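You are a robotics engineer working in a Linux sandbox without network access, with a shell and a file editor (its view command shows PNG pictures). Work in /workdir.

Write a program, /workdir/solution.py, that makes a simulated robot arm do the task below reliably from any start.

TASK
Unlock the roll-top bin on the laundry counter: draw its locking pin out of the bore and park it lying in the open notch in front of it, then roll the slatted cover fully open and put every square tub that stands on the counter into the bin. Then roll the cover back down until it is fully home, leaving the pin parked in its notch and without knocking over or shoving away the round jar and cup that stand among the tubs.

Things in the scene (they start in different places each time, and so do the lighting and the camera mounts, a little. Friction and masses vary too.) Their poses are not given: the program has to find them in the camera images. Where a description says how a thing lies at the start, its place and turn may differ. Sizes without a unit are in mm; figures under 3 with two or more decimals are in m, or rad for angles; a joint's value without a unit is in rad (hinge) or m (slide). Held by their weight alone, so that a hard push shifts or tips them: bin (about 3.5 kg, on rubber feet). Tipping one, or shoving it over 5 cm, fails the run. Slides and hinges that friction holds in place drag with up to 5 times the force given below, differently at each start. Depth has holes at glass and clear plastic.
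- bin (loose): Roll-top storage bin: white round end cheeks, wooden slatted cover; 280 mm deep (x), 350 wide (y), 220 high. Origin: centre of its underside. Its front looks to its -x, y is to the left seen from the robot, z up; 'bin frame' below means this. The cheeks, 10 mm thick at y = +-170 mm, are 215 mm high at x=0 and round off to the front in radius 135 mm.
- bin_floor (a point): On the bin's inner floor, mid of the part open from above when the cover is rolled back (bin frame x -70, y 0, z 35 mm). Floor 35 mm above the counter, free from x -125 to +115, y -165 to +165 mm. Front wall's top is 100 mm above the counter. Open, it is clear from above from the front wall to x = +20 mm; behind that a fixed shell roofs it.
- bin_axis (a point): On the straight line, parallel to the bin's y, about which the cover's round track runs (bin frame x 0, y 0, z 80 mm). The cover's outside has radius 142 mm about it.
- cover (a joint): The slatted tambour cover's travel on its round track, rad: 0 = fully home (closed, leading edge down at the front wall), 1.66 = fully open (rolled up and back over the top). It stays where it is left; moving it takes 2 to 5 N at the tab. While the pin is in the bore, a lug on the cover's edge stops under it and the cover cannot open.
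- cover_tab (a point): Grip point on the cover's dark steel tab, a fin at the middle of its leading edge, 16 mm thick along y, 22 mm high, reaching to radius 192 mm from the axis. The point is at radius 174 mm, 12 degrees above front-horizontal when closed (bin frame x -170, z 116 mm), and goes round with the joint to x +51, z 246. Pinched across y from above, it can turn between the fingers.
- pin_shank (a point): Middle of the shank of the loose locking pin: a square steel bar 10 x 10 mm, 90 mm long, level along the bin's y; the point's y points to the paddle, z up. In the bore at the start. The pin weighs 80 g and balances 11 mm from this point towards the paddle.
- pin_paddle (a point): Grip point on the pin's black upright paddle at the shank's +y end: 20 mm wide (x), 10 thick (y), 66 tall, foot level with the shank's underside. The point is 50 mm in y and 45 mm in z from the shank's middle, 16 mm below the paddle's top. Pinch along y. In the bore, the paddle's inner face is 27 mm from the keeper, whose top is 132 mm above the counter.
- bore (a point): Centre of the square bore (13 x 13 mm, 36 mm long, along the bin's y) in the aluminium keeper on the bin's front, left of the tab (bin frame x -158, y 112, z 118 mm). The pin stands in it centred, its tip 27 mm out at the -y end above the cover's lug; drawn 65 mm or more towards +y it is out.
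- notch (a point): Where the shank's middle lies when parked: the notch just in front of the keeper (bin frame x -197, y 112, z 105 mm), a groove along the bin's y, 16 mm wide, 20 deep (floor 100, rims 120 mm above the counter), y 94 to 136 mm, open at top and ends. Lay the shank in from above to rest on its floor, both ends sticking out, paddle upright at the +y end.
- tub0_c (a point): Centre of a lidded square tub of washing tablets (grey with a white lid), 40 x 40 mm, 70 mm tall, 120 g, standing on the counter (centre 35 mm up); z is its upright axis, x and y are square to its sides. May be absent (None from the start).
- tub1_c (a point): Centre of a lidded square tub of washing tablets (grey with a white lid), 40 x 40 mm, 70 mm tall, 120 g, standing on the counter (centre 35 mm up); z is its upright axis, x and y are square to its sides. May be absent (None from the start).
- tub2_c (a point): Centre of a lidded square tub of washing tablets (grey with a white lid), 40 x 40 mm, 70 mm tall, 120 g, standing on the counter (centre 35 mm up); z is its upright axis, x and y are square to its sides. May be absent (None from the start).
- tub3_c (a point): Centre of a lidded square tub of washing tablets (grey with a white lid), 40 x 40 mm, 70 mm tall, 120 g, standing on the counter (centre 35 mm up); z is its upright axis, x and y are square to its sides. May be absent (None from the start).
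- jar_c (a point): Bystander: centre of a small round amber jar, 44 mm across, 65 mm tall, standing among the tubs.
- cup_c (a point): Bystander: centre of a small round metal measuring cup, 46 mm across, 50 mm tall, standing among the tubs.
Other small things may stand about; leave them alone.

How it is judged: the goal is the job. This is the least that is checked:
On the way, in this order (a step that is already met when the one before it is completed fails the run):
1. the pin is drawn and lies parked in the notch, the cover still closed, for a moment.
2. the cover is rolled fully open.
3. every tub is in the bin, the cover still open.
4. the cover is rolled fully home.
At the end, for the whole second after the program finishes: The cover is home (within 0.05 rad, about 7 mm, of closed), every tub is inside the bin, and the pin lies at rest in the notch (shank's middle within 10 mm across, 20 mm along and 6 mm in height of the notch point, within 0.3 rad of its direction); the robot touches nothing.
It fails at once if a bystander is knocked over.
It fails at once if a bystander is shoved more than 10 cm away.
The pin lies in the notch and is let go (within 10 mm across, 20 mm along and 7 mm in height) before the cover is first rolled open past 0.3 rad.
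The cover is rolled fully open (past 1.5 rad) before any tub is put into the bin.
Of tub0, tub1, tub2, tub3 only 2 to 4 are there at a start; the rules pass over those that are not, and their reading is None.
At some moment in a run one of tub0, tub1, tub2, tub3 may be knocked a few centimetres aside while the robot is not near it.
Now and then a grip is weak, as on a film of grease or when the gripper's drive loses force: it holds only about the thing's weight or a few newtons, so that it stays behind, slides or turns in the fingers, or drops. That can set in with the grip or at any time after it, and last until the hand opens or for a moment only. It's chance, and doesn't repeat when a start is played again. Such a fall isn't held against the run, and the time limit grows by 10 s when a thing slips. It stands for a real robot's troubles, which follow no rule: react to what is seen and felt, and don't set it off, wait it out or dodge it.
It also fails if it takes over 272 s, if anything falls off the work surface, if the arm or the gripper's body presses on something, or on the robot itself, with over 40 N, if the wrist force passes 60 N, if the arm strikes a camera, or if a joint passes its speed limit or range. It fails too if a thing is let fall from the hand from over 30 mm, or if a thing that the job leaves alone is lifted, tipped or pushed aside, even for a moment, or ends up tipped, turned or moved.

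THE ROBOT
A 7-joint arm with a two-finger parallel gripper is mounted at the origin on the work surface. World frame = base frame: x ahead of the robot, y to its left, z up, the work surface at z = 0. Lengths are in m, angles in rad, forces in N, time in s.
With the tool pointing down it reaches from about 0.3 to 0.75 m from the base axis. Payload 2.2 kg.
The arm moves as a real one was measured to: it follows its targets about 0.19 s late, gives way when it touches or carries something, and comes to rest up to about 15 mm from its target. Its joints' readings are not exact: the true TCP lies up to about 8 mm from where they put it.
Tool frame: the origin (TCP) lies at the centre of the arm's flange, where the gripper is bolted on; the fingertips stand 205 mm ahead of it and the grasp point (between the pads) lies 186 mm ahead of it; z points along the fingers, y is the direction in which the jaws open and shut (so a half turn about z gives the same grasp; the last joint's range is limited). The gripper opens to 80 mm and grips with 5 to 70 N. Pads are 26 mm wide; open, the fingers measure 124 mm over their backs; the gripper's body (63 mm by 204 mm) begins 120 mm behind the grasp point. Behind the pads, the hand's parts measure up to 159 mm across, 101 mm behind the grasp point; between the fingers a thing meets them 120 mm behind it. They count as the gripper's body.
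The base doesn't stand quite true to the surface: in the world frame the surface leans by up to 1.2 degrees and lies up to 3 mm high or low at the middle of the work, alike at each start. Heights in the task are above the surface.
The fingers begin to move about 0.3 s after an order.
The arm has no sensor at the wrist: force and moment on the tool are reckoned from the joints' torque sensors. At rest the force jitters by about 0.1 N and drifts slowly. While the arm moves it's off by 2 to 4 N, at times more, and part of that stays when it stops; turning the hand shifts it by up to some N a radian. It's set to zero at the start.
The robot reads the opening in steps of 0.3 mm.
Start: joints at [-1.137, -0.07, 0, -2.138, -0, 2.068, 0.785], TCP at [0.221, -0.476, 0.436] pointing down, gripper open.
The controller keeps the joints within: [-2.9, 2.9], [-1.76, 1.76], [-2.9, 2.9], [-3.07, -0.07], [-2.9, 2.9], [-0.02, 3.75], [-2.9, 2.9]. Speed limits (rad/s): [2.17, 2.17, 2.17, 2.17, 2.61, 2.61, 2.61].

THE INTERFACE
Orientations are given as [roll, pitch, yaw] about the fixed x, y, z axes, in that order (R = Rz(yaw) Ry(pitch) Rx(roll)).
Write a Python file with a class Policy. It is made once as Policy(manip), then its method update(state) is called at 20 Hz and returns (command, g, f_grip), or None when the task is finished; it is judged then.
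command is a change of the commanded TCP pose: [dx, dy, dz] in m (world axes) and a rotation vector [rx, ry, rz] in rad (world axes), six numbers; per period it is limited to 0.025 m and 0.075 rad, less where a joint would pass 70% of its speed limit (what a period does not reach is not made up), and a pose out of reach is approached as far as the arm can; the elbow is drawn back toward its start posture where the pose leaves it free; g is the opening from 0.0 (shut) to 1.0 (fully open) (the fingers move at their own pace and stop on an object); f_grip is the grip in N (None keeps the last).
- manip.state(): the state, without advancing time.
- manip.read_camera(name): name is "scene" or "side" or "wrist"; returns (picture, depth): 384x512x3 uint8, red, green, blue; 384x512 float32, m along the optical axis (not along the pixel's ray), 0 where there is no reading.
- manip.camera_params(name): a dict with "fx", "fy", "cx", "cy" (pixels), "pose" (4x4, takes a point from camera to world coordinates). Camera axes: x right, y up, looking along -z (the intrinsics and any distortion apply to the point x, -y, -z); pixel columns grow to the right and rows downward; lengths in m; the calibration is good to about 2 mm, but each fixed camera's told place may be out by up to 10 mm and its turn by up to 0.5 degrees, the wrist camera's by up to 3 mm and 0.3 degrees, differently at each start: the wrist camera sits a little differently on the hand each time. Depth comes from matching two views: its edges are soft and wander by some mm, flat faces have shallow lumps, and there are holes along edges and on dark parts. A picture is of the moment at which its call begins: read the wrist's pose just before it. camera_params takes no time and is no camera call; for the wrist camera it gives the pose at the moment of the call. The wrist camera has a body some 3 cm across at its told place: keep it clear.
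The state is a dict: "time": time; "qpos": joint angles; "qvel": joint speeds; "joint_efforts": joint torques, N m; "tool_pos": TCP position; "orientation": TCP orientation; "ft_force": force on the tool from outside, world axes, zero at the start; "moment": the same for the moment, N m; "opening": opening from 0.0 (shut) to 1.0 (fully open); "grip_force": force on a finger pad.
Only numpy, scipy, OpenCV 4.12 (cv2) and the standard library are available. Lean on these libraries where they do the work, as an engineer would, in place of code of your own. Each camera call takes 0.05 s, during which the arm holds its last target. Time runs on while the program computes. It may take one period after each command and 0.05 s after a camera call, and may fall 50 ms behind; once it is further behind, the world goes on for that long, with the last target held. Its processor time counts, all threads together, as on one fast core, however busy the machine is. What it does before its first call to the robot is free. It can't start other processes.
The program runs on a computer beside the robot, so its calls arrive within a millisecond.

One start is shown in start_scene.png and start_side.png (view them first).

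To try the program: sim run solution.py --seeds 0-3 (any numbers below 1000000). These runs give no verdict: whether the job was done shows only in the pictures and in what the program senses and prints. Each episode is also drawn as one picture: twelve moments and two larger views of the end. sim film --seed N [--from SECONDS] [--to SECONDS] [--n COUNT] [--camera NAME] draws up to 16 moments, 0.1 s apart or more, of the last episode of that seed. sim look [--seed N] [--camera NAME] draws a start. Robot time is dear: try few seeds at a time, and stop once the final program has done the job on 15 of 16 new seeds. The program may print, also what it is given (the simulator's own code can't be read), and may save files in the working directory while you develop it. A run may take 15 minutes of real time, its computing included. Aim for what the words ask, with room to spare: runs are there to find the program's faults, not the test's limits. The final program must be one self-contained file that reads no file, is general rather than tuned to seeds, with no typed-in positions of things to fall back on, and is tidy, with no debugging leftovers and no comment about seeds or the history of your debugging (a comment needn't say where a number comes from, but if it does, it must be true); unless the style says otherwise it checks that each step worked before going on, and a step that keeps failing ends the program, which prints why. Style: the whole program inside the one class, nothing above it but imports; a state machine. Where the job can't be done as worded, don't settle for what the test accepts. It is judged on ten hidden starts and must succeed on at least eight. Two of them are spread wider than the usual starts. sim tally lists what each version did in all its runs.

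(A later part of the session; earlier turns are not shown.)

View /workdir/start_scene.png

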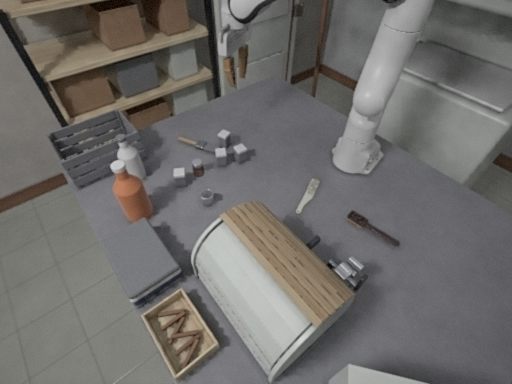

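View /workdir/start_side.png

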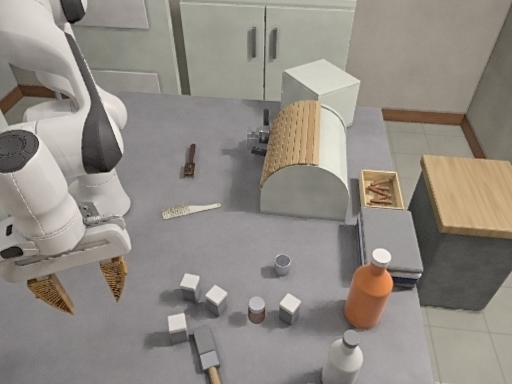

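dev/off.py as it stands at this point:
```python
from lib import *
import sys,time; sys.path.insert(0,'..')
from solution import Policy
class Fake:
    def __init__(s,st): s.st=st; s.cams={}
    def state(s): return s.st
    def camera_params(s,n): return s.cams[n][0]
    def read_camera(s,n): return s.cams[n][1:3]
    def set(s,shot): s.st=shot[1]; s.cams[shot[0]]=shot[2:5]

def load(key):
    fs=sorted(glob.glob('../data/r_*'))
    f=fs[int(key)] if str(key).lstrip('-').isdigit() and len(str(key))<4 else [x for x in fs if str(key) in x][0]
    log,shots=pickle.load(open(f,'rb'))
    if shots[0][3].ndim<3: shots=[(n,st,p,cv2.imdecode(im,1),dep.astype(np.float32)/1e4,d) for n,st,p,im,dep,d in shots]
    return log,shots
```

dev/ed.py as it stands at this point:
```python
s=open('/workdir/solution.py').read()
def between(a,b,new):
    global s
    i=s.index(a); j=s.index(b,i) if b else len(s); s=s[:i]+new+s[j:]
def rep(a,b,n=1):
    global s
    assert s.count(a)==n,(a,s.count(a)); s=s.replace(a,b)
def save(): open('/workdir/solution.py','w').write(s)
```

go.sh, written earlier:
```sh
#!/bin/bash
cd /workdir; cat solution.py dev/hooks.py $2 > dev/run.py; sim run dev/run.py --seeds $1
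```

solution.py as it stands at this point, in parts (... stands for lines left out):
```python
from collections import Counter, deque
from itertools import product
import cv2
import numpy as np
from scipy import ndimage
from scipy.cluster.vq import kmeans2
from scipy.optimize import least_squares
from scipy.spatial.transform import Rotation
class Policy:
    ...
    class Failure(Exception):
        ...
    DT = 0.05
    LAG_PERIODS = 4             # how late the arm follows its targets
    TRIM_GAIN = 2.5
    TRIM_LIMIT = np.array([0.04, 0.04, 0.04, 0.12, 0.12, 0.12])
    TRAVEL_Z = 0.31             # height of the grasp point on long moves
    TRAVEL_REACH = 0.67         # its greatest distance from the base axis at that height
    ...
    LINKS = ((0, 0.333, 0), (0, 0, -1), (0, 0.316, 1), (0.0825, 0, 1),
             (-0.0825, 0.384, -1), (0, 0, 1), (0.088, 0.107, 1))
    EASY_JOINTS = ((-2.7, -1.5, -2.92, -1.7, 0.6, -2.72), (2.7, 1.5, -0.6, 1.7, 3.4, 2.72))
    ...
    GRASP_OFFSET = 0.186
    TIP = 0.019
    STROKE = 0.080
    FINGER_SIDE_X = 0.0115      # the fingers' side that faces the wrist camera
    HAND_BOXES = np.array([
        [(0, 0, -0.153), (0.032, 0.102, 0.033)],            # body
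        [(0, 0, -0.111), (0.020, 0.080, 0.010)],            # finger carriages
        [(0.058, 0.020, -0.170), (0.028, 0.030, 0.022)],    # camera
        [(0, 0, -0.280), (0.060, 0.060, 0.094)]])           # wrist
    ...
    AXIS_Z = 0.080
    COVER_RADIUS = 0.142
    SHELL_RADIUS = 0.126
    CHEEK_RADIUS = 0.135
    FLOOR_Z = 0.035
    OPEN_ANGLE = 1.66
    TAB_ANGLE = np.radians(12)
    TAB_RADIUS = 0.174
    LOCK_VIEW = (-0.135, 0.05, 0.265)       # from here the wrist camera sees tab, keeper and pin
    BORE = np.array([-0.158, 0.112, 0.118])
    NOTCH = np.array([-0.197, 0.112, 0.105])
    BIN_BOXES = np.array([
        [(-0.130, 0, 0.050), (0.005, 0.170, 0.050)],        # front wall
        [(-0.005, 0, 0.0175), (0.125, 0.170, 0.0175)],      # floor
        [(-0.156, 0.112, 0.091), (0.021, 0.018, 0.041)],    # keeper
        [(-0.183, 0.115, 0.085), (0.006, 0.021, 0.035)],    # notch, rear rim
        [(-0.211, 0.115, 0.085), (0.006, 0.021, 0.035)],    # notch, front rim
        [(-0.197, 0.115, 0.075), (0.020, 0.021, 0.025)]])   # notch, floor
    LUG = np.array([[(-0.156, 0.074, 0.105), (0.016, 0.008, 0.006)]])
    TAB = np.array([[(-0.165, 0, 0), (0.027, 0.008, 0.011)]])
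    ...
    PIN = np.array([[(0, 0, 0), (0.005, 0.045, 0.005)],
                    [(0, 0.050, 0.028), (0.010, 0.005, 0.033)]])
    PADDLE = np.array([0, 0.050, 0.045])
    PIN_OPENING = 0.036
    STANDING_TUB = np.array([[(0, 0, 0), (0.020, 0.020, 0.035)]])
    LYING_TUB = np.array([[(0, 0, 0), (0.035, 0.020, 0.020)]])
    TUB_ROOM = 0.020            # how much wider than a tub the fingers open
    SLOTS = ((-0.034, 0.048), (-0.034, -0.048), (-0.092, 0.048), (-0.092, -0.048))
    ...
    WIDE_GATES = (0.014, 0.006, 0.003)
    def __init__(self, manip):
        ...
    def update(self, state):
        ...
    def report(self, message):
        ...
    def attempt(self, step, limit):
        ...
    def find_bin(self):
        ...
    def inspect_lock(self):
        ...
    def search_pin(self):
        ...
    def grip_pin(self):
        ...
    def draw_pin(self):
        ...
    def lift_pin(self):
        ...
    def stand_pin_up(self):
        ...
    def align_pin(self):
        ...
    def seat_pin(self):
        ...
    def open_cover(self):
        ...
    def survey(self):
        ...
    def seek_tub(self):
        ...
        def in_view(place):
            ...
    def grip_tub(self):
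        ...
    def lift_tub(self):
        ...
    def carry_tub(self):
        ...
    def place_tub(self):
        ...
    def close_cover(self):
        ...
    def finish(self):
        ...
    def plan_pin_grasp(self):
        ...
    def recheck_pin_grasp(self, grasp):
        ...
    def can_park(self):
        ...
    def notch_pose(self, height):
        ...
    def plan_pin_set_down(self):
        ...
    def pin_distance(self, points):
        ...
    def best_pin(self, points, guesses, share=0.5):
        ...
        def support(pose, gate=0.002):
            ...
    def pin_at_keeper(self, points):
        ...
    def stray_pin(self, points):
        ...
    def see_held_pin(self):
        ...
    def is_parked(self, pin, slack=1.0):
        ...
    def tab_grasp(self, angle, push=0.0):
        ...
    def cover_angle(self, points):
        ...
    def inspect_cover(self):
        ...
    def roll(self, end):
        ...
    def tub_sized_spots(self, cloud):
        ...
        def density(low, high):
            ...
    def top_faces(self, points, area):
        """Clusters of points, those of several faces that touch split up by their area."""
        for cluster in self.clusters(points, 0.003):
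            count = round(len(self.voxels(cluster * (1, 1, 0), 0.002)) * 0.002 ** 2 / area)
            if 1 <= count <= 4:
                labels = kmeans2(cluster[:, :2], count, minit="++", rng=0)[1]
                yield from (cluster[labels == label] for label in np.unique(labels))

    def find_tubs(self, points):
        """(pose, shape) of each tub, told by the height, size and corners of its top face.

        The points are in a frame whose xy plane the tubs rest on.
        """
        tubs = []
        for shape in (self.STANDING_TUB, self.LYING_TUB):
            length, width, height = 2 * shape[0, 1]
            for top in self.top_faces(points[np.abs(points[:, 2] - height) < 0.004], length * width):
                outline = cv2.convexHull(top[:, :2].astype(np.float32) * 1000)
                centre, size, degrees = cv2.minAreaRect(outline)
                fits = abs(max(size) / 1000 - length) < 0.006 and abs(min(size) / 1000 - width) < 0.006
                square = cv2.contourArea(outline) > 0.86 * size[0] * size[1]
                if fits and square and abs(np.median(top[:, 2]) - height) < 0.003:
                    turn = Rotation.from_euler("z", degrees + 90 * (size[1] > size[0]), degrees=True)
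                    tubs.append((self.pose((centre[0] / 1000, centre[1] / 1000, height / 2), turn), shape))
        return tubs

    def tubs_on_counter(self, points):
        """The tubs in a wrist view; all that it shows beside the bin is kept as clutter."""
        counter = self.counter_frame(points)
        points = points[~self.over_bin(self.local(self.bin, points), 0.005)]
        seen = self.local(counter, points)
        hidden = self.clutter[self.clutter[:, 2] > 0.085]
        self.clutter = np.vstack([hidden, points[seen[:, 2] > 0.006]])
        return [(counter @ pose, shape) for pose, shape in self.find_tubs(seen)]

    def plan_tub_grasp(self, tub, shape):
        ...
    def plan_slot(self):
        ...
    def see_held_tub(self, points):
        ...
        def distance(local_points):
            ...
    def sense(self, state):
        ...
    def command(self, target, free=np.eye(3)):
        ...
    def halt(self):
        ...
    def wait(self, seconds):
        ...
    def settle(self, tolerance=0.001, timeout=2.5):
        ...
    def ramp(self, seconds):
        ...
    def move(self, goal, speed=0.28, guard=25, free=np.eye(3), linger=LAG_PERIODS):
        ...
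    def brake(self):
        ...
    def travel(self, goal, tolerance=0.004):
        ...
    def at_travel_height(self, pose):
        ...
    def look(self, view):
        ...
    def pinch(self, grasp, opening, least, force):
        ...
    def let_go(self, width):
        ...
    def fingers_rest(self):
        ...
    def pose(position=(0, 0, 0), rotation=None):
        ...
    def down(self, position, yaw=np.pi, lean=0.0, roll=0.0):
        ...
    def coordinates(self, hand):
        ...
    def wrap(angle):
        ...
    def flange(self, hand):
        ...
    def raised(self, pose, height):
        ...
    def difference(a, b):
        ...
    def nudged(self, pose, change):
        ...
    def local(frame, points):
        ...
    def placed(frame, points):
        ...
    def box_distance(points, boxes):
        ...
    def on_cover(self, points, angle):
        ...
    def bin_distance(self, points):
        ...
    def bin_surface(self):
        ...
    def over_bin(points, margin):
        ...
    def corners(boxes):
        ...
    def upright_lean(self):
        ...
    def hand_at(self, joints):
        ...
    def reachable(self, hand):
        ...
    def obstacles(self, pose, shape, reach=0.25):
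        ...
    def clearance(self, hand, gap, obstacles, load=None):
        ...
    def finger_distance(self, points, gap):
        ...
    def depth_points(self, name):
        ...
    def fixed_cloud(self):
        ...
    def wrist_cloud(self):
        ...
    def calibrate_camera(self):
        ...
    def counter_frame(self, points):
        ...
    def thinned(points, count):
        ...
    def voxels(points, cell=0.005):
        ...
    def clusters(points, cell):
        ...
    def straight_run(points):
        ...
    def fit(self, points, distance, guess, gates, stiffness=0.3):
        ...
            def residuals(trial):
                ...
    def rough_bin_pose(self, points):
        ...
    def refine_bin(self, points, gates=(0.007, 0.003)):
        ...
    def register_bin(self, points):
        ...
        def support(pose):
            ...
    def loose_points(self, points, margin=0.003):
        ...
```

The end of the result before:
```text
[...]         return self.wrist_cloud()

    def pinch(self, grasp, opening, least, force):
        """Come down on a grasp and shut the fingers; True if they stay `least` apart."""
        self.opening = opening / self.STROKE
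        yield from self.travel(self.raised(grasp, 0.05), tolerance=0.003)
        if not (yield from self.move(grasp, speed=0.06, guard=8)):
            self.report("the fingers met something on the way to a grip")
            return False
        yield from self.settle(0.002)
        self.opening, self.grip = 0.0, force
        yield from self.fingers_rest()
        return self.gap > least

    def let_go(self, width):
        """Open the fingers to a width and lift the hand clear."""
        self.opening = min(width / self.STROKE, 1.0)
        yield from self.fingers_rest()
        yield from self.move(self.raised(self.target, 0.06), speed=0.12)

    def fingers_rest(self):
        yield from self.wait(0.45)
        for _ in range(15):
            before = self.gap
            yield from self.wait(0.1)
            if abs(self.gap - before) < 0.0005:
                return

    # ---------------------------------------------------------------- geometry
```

```bash
cd /workdir; sed -i 's/hidden = self.clutter\[/tall = self.clutter[/; s/np.vstack(\[hidden, /np.vstack([tall, /' solution.py; time sim run solution.py --seeds 100-107
```

```text
seed 100: ran (121.45 s, 4.05 s of it while the program computed)
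  peaks (forces smoothed over 0.04 s; joint_speed as a share of its limit): {'wrist_N': 22.26, 'joint_speed': 0.54}
  printed:
    119.9 s  done: cover home, pin parked, 2 of 2 tubs seen in the bin, none seen on the counter
seed 101: ran (179.92 s, 5.67 s of it while the program computed)
  peaks (forces smoothed over 0.04 s; joint_speed as a share of its limit): {'wrist_N': 22.94, 'joint_speed': 0.45}
  printed:
    135.8 s  the tub slipped from the fingers as it was lifted
    178.4 s  done: cover home, pin parked, 4 of 4 tubs seen in the bin, none seen on the counter
seed 102: ran (136.98 s, 5.58 s of it while the program computed)
  peaks (forces smoothed over 0.04 s; joint_speed as a share of its limit): {'wrist_N': 26.89, 'joint_speed': 0.5}
  printed:
    135.5 s  done: cover home, pin parked, 2 of 2 tubs seen in the bin, none seen on the counter
seed 103: ran (121.1 s, 3.8 s of it while the program computed)
  peaks (forces smoothed over 0.04 s; joint_speed as a share of its limit): {'wrist_N': 26.15, 'joint_speed': 0.47}
  printed:
    119.5 s  done: cover home, pin parked, 2 of 2 tubs seen in the bin, none seen on the counter
seed 104: ran (151.55 s, 4.1 s of it while the program computed)
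  peaks (forces smoothed over 0.04 s; joint_speed as a share of its limit): {'wrist_N': 23.34, 'joint_speed': 0.42}
  printed:
    150.1 s  done: cover home, pin parked, 3 of 3 tubs seen in the bin, none seen on the counter
seed 105: ran (125.4 s, 4.1 s of it while the program computed)
  peaks (forces smoothed over 0.04 s; joint_speed as a share of its limit): {'wrist_N': 23.59, 'joint_speed': 0.52}
  printed:
    123.9 s  done: cover home, pin parked, 2 of 2 tubs seen in the bin, none seen on the counter
seed 106: ran (147.74 s, 4.39 s of it while the program computed)
  peaks (forces smoothed over 0.04 s; joint_speed as a share of its limit): {'wrist_N': 22.99, 'joint_speed': 0.49}
  printed:
    146.2 s  done: cover home, pin parked, 3 of 3 tubs seen in the bin, none seen on the counter
seed 107: ran (184.02 s, 4.72 s of it while the program computed)
  peaks (forces smoothed over 0.04 s; joint_speed as a share of its limit): {'wrist_N': 24.7, 'joint_speed': 0.52}
  printed:
     60.7 s  the tub slipped from the fingers as it was lifted
    182.5 s  done: cover home, pin parked, 4 of 4 tubs seen in the bin, none seen on the counter
seed 100 drawn, picture: /workdir/pics/film_53_100.png
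seed 101 drawn, picture: /workdir/pics/film_53_101.png
seed 102 drawn, picture: /workdir/pics/film_53_102.png
seed 103 drawn, picture: /workdir/pics/film_53_103.png
seed 104 drawn, picture: /workdir/pics/film_53_104.png
seed 105 drawn, picture: /workdir/pics/film_53_105.png
seed 106 drawn, picture: /workdir/pics/film_53_106.png
seed 107 drawn, picture: /workdir/pics/film_53_107.png
8 run

real	6m10.637s
user	0m0.024s
sys	0m0.009s
```

```bash
cd /workdir; sim run solution.py --seeds 108-115; cat > dev/ends.py <<'E'
import cv2,glob,numpy as np,sys
def sheet(seeds,name):
    t=[]
    for s in seeds:
        im=cv2.imread(sorted(glob.glob('/workdir/pics/film_*_%d.png'%s))[-1])
        a=cv2.resize(im[:225,:300],(400,300)); b=cv2.resize(im[675:,:],(800,300)); 
        r=np.hstack([a,b]); cv2.putText(r,str(s),(330,25),0,.9,(0,255,255),2); t.append(cv2.resize(r,(1000,250)))
    cv2.imwrite(name,np.vstack([np.hstack(t[i:i+2]) for i in range(0,len(t),2)]))
sheet(range(100,108),'/workdir/pics/a.png'); sheet(range(108,116),'/workdir/pics/b.png')
E
python3 dev/ends.py
```

View /workdir/pics/a.png

View /workdir/pics/b.png

```text
seed 108: ran (171.67 s, 5.07 s of it while the program computed)
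  peaks (forces smoothed over 0.04 s; joint_speed as a share of its limit): {'wrist_N': 24.59, 'joint_speed': 0.48}
  printed:
    170.2 s  done: cover home, pin parked, 4 of 4 tubs seen in the bin, none seen on the counter
seed 109: ran (169.82 s, 5.02 s of it while the program computed)
  peaks (forces smoothed over 0.04 s; joint_speed as a share of its limit): {'wrist_N': 22.43, 'joint_speed': 0.4}
  printed:
    168.3 s  done: cover home, pin parked, 4 of 4 tubs seen in the bin, none seen on the counter
seed 110: ran (150.67 s, 5.17 s of it while the program computed)
  peaks (forces smoothed over 0.04 s; joint_speed as a share of its limit): {'wrist_N': 20.79, 'joint_speed': 0.48}
  printed:
    149.1 s  done: cover home, pin parked, 3 of 3 tubs seen in the bin, none seen on the counter
seed 111: ran (125.37 s, 5.17 s of it while the program computed)
  peaks (forces smoothed over 0.04 s; joint_speed as a share of its limit): {'wrist_N': 23.35, 'joint_speed': 0.46}
  printed:
    123.8 s  done: cover home, pin parked, 2 of 2 tubs seen in the bin, none seen on the counter
seed 112: ran (126.32 s, 4.42 s of it while the program computed)
  peaks (forces smoothed over 0.04 s; joint_speed as a share of its limit): {'wrist_N': 21.8, 'joint_speed': 0.44}
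  printed:
    124.7 s  done: cover home, pin parked, 2 of 2 tubs seen in the bin, none seen on the counter
seed 113: ran (159.23 s, 4.83 s of it while the program computed)
  peaks (forces smoothed over 0.04 s; joint_speed as a share of its limit): {'wrist_N': 23.04, 'joint_speed': 0.49}
  printed:
     87.6 s  the tub slipped from the fingers as it was lifted
    157.6 s  done: cover home, pin parked, 3 of 3 tubs seen in the bin, none seen on the counter
seed 114: ran (152.22 s, 4.77 s of it while the program computed)
  peaks (forces smoothed over 0.04 s; joint_speed as a share of its limit): {'wrist_N': 18.07, 'joint_speed': 0.49}
  printed:
    150.7 s  done: cover home, pin parked, 3 of 3 tubs seen in the bin, none seen on the counter
seed 115: ran (174.66 s, 5.21 s of it while the program computed)
  peaks (forces smoothed over 0.04 s; joint_speed as a share of its limit): {'wrist_N': 25.46, 'joint_speed': 0.61}
  printed:
    173.2 s  done: cover home, pin parked, 3 of 4 tubs seen in the bin, none seen on the counter
seed 108 drawn, picture: /workdir/pics/film_61_108.png
seed 109 drawn, picture: /workdir/pics/film_61_109.png
seed 110 drawn, picture: /workdir/pics/film_61_110.png
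seed 111 drawn, picture: /workdir/pics/film_61_111.png
seed 112 drawn, picture: /workdir/pics/film_61_112.png
seed 113 drawn, picture: /workdir/pics/film_61_113.png
seed 114 drawn, picture: /workdir/pics/film_61_114.png
seed 115 drawn, picture: /workdir/pics/film_61_115.png
8 run
```

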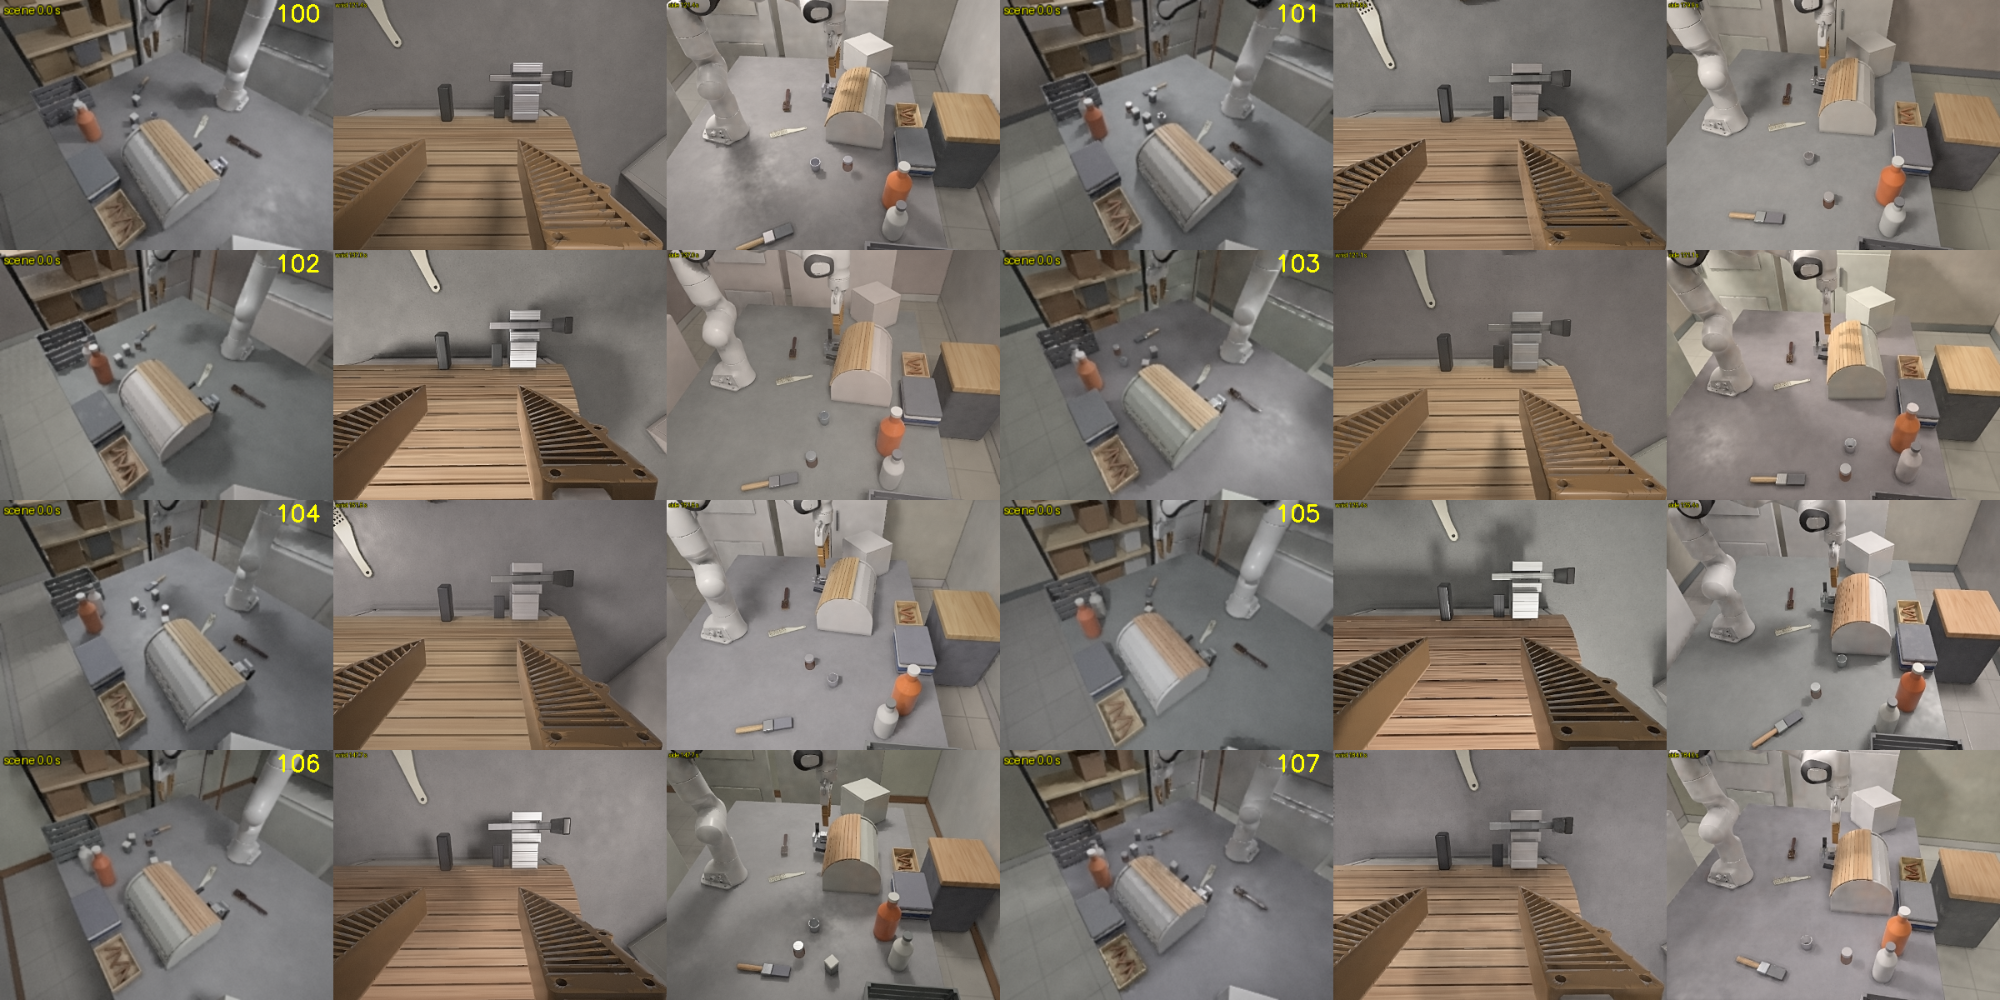

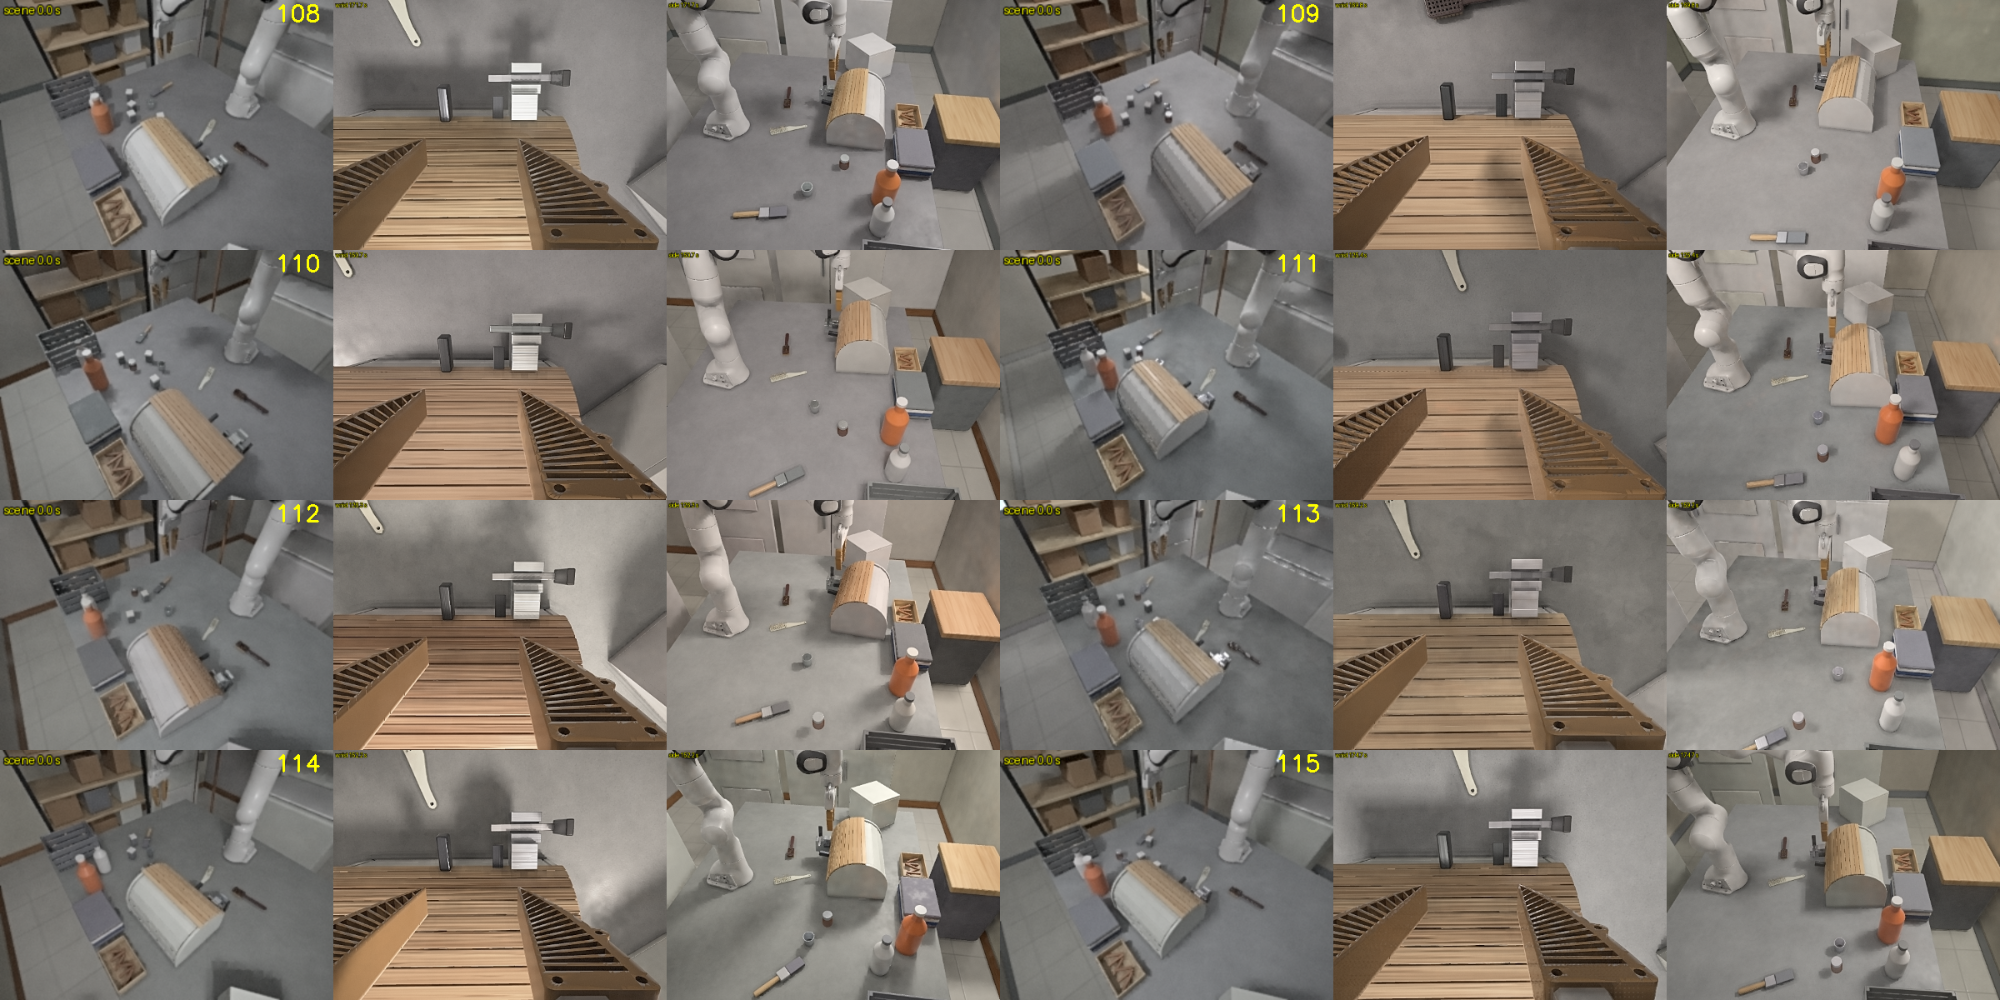

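```bash
cd /workdir; sim film --seed 106 --from 100 --to 130 --n 16 --camera wrist; sim film --seed 115 --from 135 --to 158 --n 12 --camera wrist; dev/go.sh 106 | grep -v "held d\| pin "
```

```text
picture: /workdir/pics/part_2_106.png
picture: /workdir/pics/part_3_115.png
seed 106: ran (185.02 s, 5.62 s of it while the program computed)
  peaks (forces smoothed over 0.04 s; joint_speed as a share of its limit): {'wrist_N': 22.56, 'joint_speed': 0.49}
  printed:
    0.0 -> find_bin
    0.1 -> inspect_lock
    6.5 -> grip_pin
       13.2 pinch True gap 7.8 lean 0.06
    13.2 -> draw_pin
    16.8 -> align_pin
    24.3 -> seat_pin
    28.7 -> inspect_lock
    31.1 -> open_cover
       33.6 cover -0.000
       39.2 pinch True gap 14.0 lean 0.09
       44.3 halt [-0.8 -1.5  3.9] gap 14.0
       47.3 cover 1.665
    47.3 -> survey
       stowed 0 exp 0 spots [[543, -459], [561, -417], [483, -219], [411, -399], [435, -153], [459, -273]]
    48.9 -> seek_tub
       52.6 tubs [[485, -222, 36], [555, -418, 41]]
    52.6 -> grip_tub
       55.9 tubs [[538, -455, 43], [559, -412, 42]]
       61.1 pinch True gap 38.4 lean 0.02
    61.1 -> lift_tub
    62.2 -> carry_tub
    67.0 -> place_tub
       release [-35.6  46.8  71.6] [ 2.8 -4.2  1.4]
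    73.1 -> survey
       stowed 1 exp 2 spots [[483, -219], [441, -153], [543, -459], [411, -399], [485, -222], [555, -418]]
    75.6 -> seek_tub
       78.4 tubs [[441, -151, 37], [485, -218, 39]]
       room 12.0
    78.4 -> grip_tub
       80.4 tubs [[441, -147, 37], [484, -215, 39]]
       85.4 pinch True gap 39.2 lean 0.02
    85.4 -> lift_tub
     86.5 s  the tub slipped from the fingers as it was lifted
    86.5 -> grip_tub
       87.3 tubs [[441, -146, 37], [485, -215, 39]]
       92.5 pinch True gap 38.1 lean 0.02
    92.5 -> lift_tub
    93.5 -> carry_tub
    97.5 -> place_tub
       release [-35.6 -49.1  71.6] [ 3.2 -1.3  0.5]
    103.4 -> survey
       stowed 2 exp 3 spots [[435, -153], [453, -267], [543, -459], [411, -399], [485, -222], [555, -418], [441, -151], [485, -218]]
    105.3 -> seek_tub
       108.0 tubs [[441, -151, 38]]
    108.0 -> grip_tub
       111.3 tubs [[441, -145, 38]]
       116.9 pinch True gap 38.1 lean 0.01
    116.9 -> lift_tub
    118.0 -> carry_tub
    122.6 -> place_tub
       release [-93.2  46.6  70.7] [ 1.4 -4.8  0.4]
    128.7 -> survey
       stowed 3 exp 3 spots [[453, -273], [543, -459], [411, -399]]
    130.9 -> seek_tub
       133.6 tubs []
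       135.2 tubs [[532, -461, 42]]
    135.2 -> grip_tub
       137.3 tubs [[537, -456, 42]]
       142.7 pinch True gap 38.1 lean 0.02
    142.7 -> lift_tub
    143.8 -> carry_tub
    148.1 -> place_tub
       release [-92.3 -48.9  69.6] [ 1.4 -5.1  2. ]
    154.0 -> survey
       stowed 3 exp 4 spots [[411, -399], [453, -267], [485, -222], [555, -418], [441, -151], [485, -218], [441, -151], [532, -461]]
    156.0 -> seek_tub
       159.2 tubs []
       160.6 tubs []
       162.7 tubs []
       164.8 tubs []
    164.8 -> close_cover
       167.7 cover 1.665
       172.8 pinch True gap 14.3 lean 0.09
       178.4 halt [-6.8 -7.2 21.7] gap 14.0
       181.0 cover -0.000
    181.0 -> finish
    183.4 -> None
    dump 1799221798_86039
seed 106 drawn, picture: /workdir/pics/film_62_106.png
1 run
```

View /workdir/pics/part_2_106.png

View /workdir/pics/part_3_115.png

```bash
cd /workdir/dev; cat > t11.py <<'E'
from off import *
# statistics of every candidate top face in all recorded views
rows=[]
for f in sorted(glob.glob('../data/r_*')):
    log,shots=load(f[-14:]); m=Fake(log[0][0]); p=Policy(m); m.set(shots[0]); p.calibrate_camera()
    for s in shots:
        if s[0]=='wrist' and s[5]['state'] in('survey','seek_tub','grip_tub'):
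            m.set(s); p.bin=s[5]['bin'];p.cover=s[5]['cover']; P=p.wrist_cloud()
            if s[5]['state']=='survey':
                p.refine_bin(P,p.WIDE_GATES); c=p.local(p.bin,p.loose_points(P,.008)); Q=c[p.over_bin(c,-.01)]-(0,0,.035); F=p.bin@p.pose((0,0,.035))
            else: F=p.counter_frame(P); Q=p.local(F,P[~p.over_bin(p.local(p.bin,P),.005)])
            for top in p.top_faces(Q[abs(Q[:,2]-.068)<.007],.0016):
                o=cv2.convexHull(top[:,:2].astype(np.float32)*1000); c,sz,d=cv2.minAreaRect(o)
                h=p.local(p.hand,p.placed(F,top.mean(0)))*1e3
                if max(sz)<60 and min(sz)>25: rows.append((f[-9:-4],round(s[1]['time']),s[5]['state'][:4],max(sz),min(sz),cv2.contourArea(o)/sz[0]/sz[1],np.median(top[:,2])*1e3,h[0],h[1]))
pickle.dump(rows,open('../data/rows.pkl','wb'))
for r in sorted(rows,key=lambda r:r[5]):
    ok=abs(r[3]-40)<6 and abs(r[4]-40)<6 and r[5]>.86 and abs(r[6]-70)<3
    if r[0]=='86039' or (not ok and r[6]>67) or (r[6]<67.5 and r[5]>.82): print(*r[:3],'%.1f %.1f fill %.2f h %.1f at %.0f %.0f'%r[3:],ok)
R=np.array([r[3:] for r in rows]); j=R[:,3]<67; print('jar h',np.percentile(R[j,3],[0,5,50,95,100]),'tub h',np.percentile(R[~j,3],[0,5,50,95,100]),np.percentile(R[~j,2],[0,5,25,50]))
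E
python3 t11.py
```

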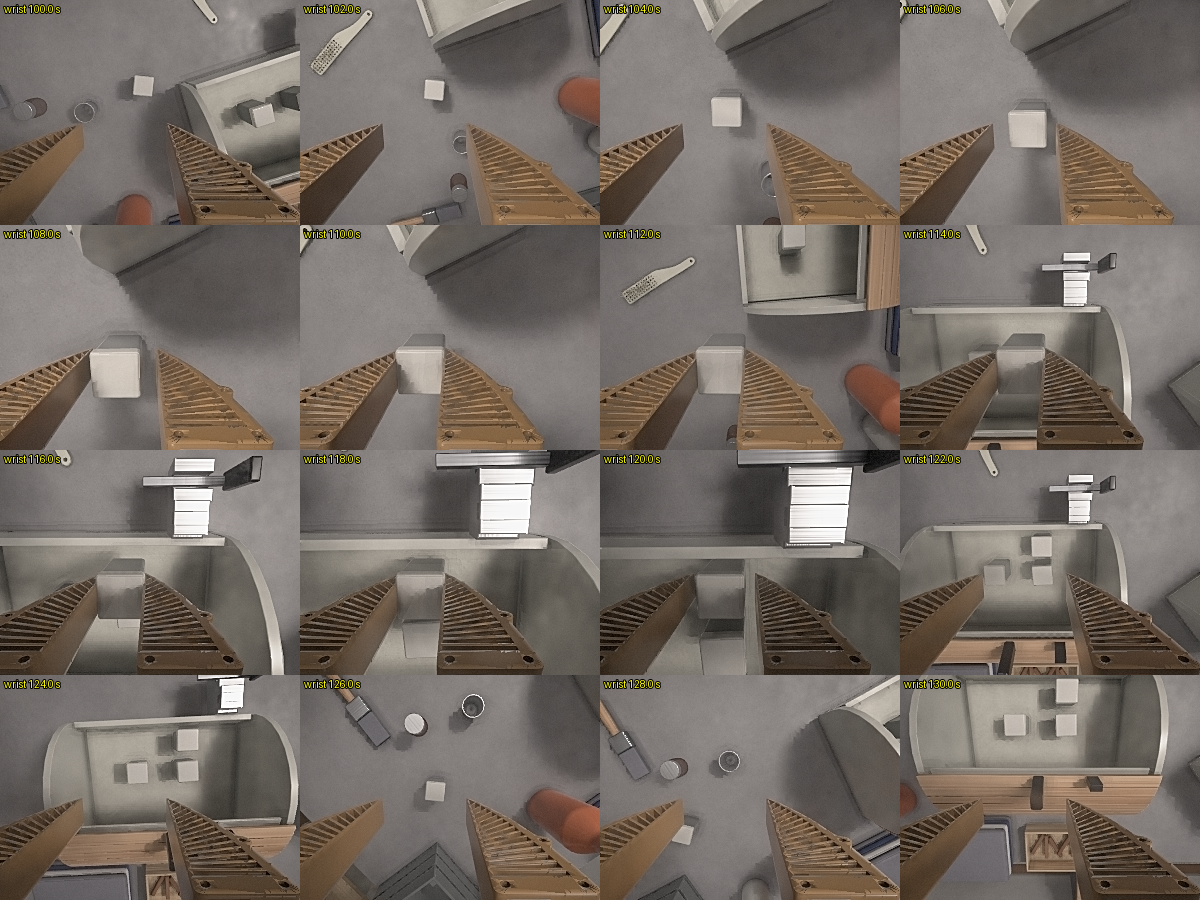

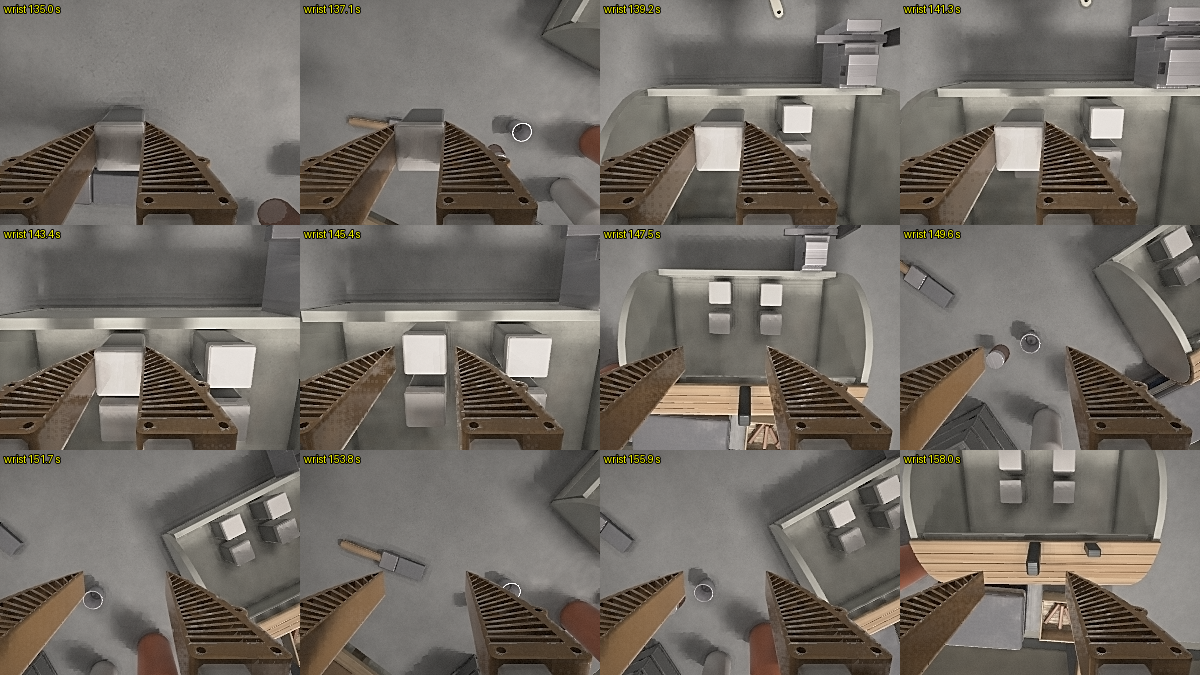

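```text
Traceback (most recent call last):
  File "/workdir/dev/t11.py", line 5, in <module>
    log,shots=load(f[-14:]); m=Fake(log[0][0]); p=Policy(m); m.set(shots[0]); p.calibrate_camera()
                                                                              ~~~~~~~~~~~~~~~~~~^^
  File "/workdir/dev/../solution.py", line 1019, in calibrate_camera
    points, valid = self.depth_points("wrist")
                    ~~~~~~~~~~~~~~~~~^^^^^^^^^
  File "/workdir/dev/../solution.py", line 988, in depth_points
    camera = self.manip.camera_params(name)
  File "/workdir/dev/off.py", line 7, in camera_params
    def camera_params(s,n): return s.cams[n][0]
                                   ~~~~~~^^^
KeyError: 'wrist'
```

```bash
cd /workdir/dev; sed -i 's/m.set(shots\[0\]); p.calibrate_camera()/m.set([s for s in shots if s[0]=="wrist"][0]); p.calibrate_camera()/; s/for f in sorted(glob.glob(.\.\.\/data\/r_\*.)):/for f in sorted(glob.glob("..\/data\/r_*"))[1:]:/' t11.py; python3 t11.py
```

```text
91700 52 grip 38.4 33.7 fill 0.67 h 70.1 at -33 128 False
86039 53 seek 38.6 35.9 fill 0.77 h 64.7 at 102 -46 False
86039 108 seek 38.3 35.4 fill 0.78 h 64.9 at -25 -244 False
38909 98 seek 39.9 32.2 fill 0.79 h 70.0 at 168 166 False
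86039 163 seek 38.3 35.4 fill 0.79 h 64.8 at -17 -246 False
86039 135 seek 37.4 34.3 fill 0.79 h 64.7 at 106 -50 False
86039 159 seek 35.5 35.1 fill 0.79 h 64.8 at 32 -9 False
86039 161 seek 35.7 35.5 fill 0.79 h 64.4 at 108 -77 False
86039 165 seek 35.7 34.6 fill 0.80 h 64.7 at 101 -39 False
86039 134 seek 35.4 34.2 fill 0.80 h 64.7 at 5 -135 False
86039 78 seek 39.0 31.2 fill 0.81 h 64.6 at 32 -196 False
16720 56 seek 42.6 42.4 fill 0.82 h 69.7 at -11 277 False
16720 71 seek 42.0 41.8 fill 0.83 h 69.8 at -5 279 False
23077 98 seek 34.7 34.1 fill 0.83 h 64.5 at -124 24 False
23077 75 seek 36.3 33.5 fill 0.84 h 64.6 at 70 138 False
23077 120 seek 35.1 32.6 fill 0.84 h 64.6 at 30 -2 False
_1721 50 seek 41.5 36.0 fill 0.84 h 69.4 at -43 91 False
91697 117 seek 35.9 33.6 fill 0.84 h 64.6 at 32 -12 False
_9983 74 seek 37.1 33.7 fill 0.85 h 64.6 at 127 -44 False
42253 98 seek 37.5 31.5 fill 0.85 h 65.1 at -56 226 False
86039 131 surv 41.3 39.2 fill 0.86 h 69.8 at 5 61 True
86039 134 seek 42.5 33.5 fill 0.87 h 69.7 at -135 -115 False
86039 131 surv 40.9 37.0 fill 0.88 h 69.9 at 61 60 True
86039 156 surv 40.3 37.8 fill 0.89 h 69.8 at 8 62 True
86039 156 surv 39.9 36.6 fill 0.89 h 69.9 at 64 -32 True
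86039 131 surv 39.3 38.8 fill 0.90 h 69.8 at 5 -35 True
86039 108 seek 38.3 37.7 fill 0.90 h 69.8 at 24 4 True
86039 53 seek 39.9 37.9 fill 0.90 h 69.9 at 157 143 True
86039 53 seek 37.2 35.9 fill 0.90 h 69.6 at -30 -8 True
86039 137 grip 40.6 37.8 fill 0.91 h 69.8 at 8 7 True
86039 78 seek 38.9 37.1 fill 0.91 h 69.8 at 34 2 True
86039 156 surv 38.5 35.3 fill 0.91 h 69.9 at 64 62 True
86039 78 seek 38.3 37.6 fill 0.92 h 69.8 at 101 45 True
86039 105 surv 39.0 37.3 fill 0.92 h 69.9 at 3 60 True
86039 135 seek 39.6 36.5 fill 0.92 h 69.8 at -26 -13 True
86039 111 grip 40.0 37.6 fill 0.93 h 69.8 at 12 -2 True
86039 87 grip 39.3 37.8 fill 0.93 h 69.8 at 2 1 True
86039 53 seek 38.2 37.2 fill 0.93 h 69.7 at -20 39 True
86039 80 grip 38.9 37.5 fill 0.93 h 69.8 at 4 6 True
86039 87 grip 38.0 37.8 fill 0.93 h 69.9 at 67 50 True
86039 105 surv 39.9 37.9 fill 0.94 h 69.8 at 5 -36 True
86039 156 surv 39.9 36.4 fill 0.94 h 69.8 at 9 -34 True
86039 56 grip 38.3 37.3 fill 0.95 h 69.8 at -36 6 True
86039 56 grip 39.6 36.4 fill 0.95 h 69.9 at 10 -4 True
86039 80 grip 37.3 36.7 fill 0.95 h 69.8 at 67 54 True
86039 76 surv 38.1 36.9 fill 0.96 h 69.8 at 2 60 True
jar h [64.3856 64.5087 64.7444 65.3555 65.4239] tub h [69.3797 69.5215 69.8739 70.2448 70.4179] [0.6708 0.8728 0.9033 0.918 ]
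```

```bash
cd /workdir/dev; python3 - <<'E'
from ed import *
between("            for top in self.top_faces(points","        return tubs",'''            for top in self.top_faces(points[np.abs(points[:, 2] - height) < 0.006], 0.9 * length * width):
                centre, size, degrees = cv2.minAreaRect(top[:, :2].astype(np.float32) * 1000)
                fits = abs(max(size) / 1000 - length) < 0.009 and abs(min(size) / 1000 - width) < 0.009
                if fits and abs(np.median(top[:, 2]) - height) < 0.0025 and self.cornered(top) > 0.1:
                    turn = Rotation.from_euler("z", degrees + 90 * (size[1] > size[0]), degrees=True)
                    tubs.append((self.pose((centre[0] / 1000, centre[1] / 1000, height / 2), turn), shape))
''')
rep("    def find_tubs(",'''    def cornered(self, face):
        """Fourfold moment of a level face: 0 for a disc, 0.43 for a square with sharp corners."""
        plan = self.voxels(face * (1, 1, 0), 0.002) @ (1, 1j, 0)
        fourth = (plan - plan.mean()) ** 4
        return abs(fourth.sum()) / np.abs(fourth).sum()

    def find_tubs(''')
save()
t=open('t11.py').read()
t=t.replace("cv2.contourArea(o)/sz[0]/sz[1]","p.cornered(top)").replace("abs(Q[:,2]-.068)<.007],.0016","abs(Q[:,2]-.07)<.006],.00144")
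t=t[:t.index("for r in sorted(rows")]+'''
R=np.array([r[3:] for r in rows]); j=R[:,3]<67.5
for n,k in (('jar',j),('tub',~j)):
    print(n,k.sum())
    for i,m in enumerate(('max','min','corner','h')): print('  ',m,np.percentile(R[k,i],[0,2,10,50,90,98,100]).round(2))
for r in rows:
    if r[6]>67.5 and (r[5]<.2 or r[4]<33 or r[3]>45): print(*r[:3],'%.1f %.1f c %.2f h %.1f at %.0f %.0f'%r[3:])
print(L)
'''
t=t.replace("rows=[]","rows=[];L=[]").replace("            for top in p.top_faces","            L+=[(f[-9:-4],round(s[1]['time'])) for T,sh in p.find_tubs(Q) if sh is p.LYING_TUB]\n            for top in p.top_faces")
open('t11.py','w').write(t)
E
python3 t11.py
```

```text
jar 45
   max [32.45 32.88 33.47 35.07 36.31 36.74 37.02]
   min [29.98 30.16 31.58 33.2  35.1  35.63 35.84]
   corner [0.01 0.01 0.03 0.07 0.14 0.18 0.2 ]
   h [64.8  64.81 64.84 64.98 65.39 65.46 65.5 ]
tub 155
   max [34.58 35.84 36.86 38.58 40.36 42.52 43.  ]
   min [32.39 34.22 35.26 36.66 38.46 39.36 40.31]
   corner [0.21 0.29 0.34 0.39 0.45 0.48 0.53]
   h [69.4  69.44 69.58 69.89 70.15 70.37 70.42]
91700 52 grip 38.4 32.9 c 0.21 h 70.2 at -34 129
38909 98 seek 37.9 32.4 c 0.25 h 70.0 at 168 167
[('16720', 111), ('16720', 136), ('16720', 160), ('_1721', 90), ('_1721', 107)]
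```

```bash
cd /workdir/dev; python3 - <<'E'
from ed import *
rep("""                if fits and abs(np.median(top[:, 2]) - height) < 0.0025 and self.cornered(top) > 0.1:
""","""                round_face = length == width and self.cornered(top) < 0.15
                if fits and not round_face and abs(np.median(top[:, 2]) - height) < 0.0025:
""")
save()
t=open('t11.py').read()
t=t.replace("(f[-9:-4],round(s[1]['time'])) for T,sh","(f[-9:-4],round(s[1]['time']),s[5]['state'][:4],(p.placed(F,T[:3,3])[:2]*1e3).round().tolist()) for T,sh")
t=t.replace("            for top in p.top_faces","""            for top in p.top_faces(Q[abs(Q[:,2]-.04)<.006],.0025):
                sz=cv2.minAreaRect(top[:,:2].astype(np.float32)*1000)[1]
                if 55<max(sz)<85 and min(sz)<55 and f[-9:-4] in('16720','_1721'): print('ly',f[-9:-4],round(s[1]['time']),np.round(sz,1),round(np.median(top[:,2])*1e3,1))
            for top in p.top_faces""")
open('t11.py','w').write(t)
E
python3 t11.py | grep -v "^ "
```

```text
ly 16720 71 [67.2 37.7] 39.5
ly 16720 96 [66.6 37.6] 39.3
ly 16720 111 [68.6 37.2] 39.2
ly 16720 111 [38.7 68.2] 39.4
ly 16720 114 [67.2 38.6] 39.4
ly 16720 117 [70.1 37.3] 39.4
ly 16720 136 [69.9 37.8] 39.4
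ly 16720 136 [36.2 66.4] 39.5
ly 16720 136 [39.8 69.5] 39.5
ly 16720 160 [70.9 37.3] 39.2
ly 16720 160 [39.1 69.1] 39.5
ly 16720 160 [38.7 67.3] 39.4
ly _1721 90 [37.3 67.4] 39.0
ly _1721 94 [37.  69.3] 39.2
ly _1721 107 [35.5 69.8] 39.5
jar 45
tub 155
91700 52 grip 38.4 32.9 c 0.21 h 70.2 at -34 129
38909 98 seek 37.9 32.4 c 0.25 h 70.0 at 168 167
[('16720', 71, 'seek', [402.0, -333.0]), ('16720', 96, 'seek', [401.0, -334.0]), ('16720', 111, 'surv', [603.0, 193.0]), ('16720', 111, 'surv', [642.0, 82.0]), ('16720', 114, 'seek', [402.0, -333.0]), ('16720', 117, 'grip', [402.0, -329.0]), ('16720', 136, 'surv', [603.0, 192.0]), ('16720', 136, 'surv', [596.0, 28.0]), ('16720', 136, 'surv', [642.0, 83.0]), ('16720', 160, 'surv', [603.0, 194.0]), ('16720', 160, 'surv', [597.0, 29.0]), ('16720', 160, 'surv', [641.0, 82.0]), ('_1721', 90, 'seek', [237.0, -368.0]), ('_1721', 94, 'grip', [241.0, -366.0]), ('_1721', 107, 'surv', [557.0, -16.0])]
```

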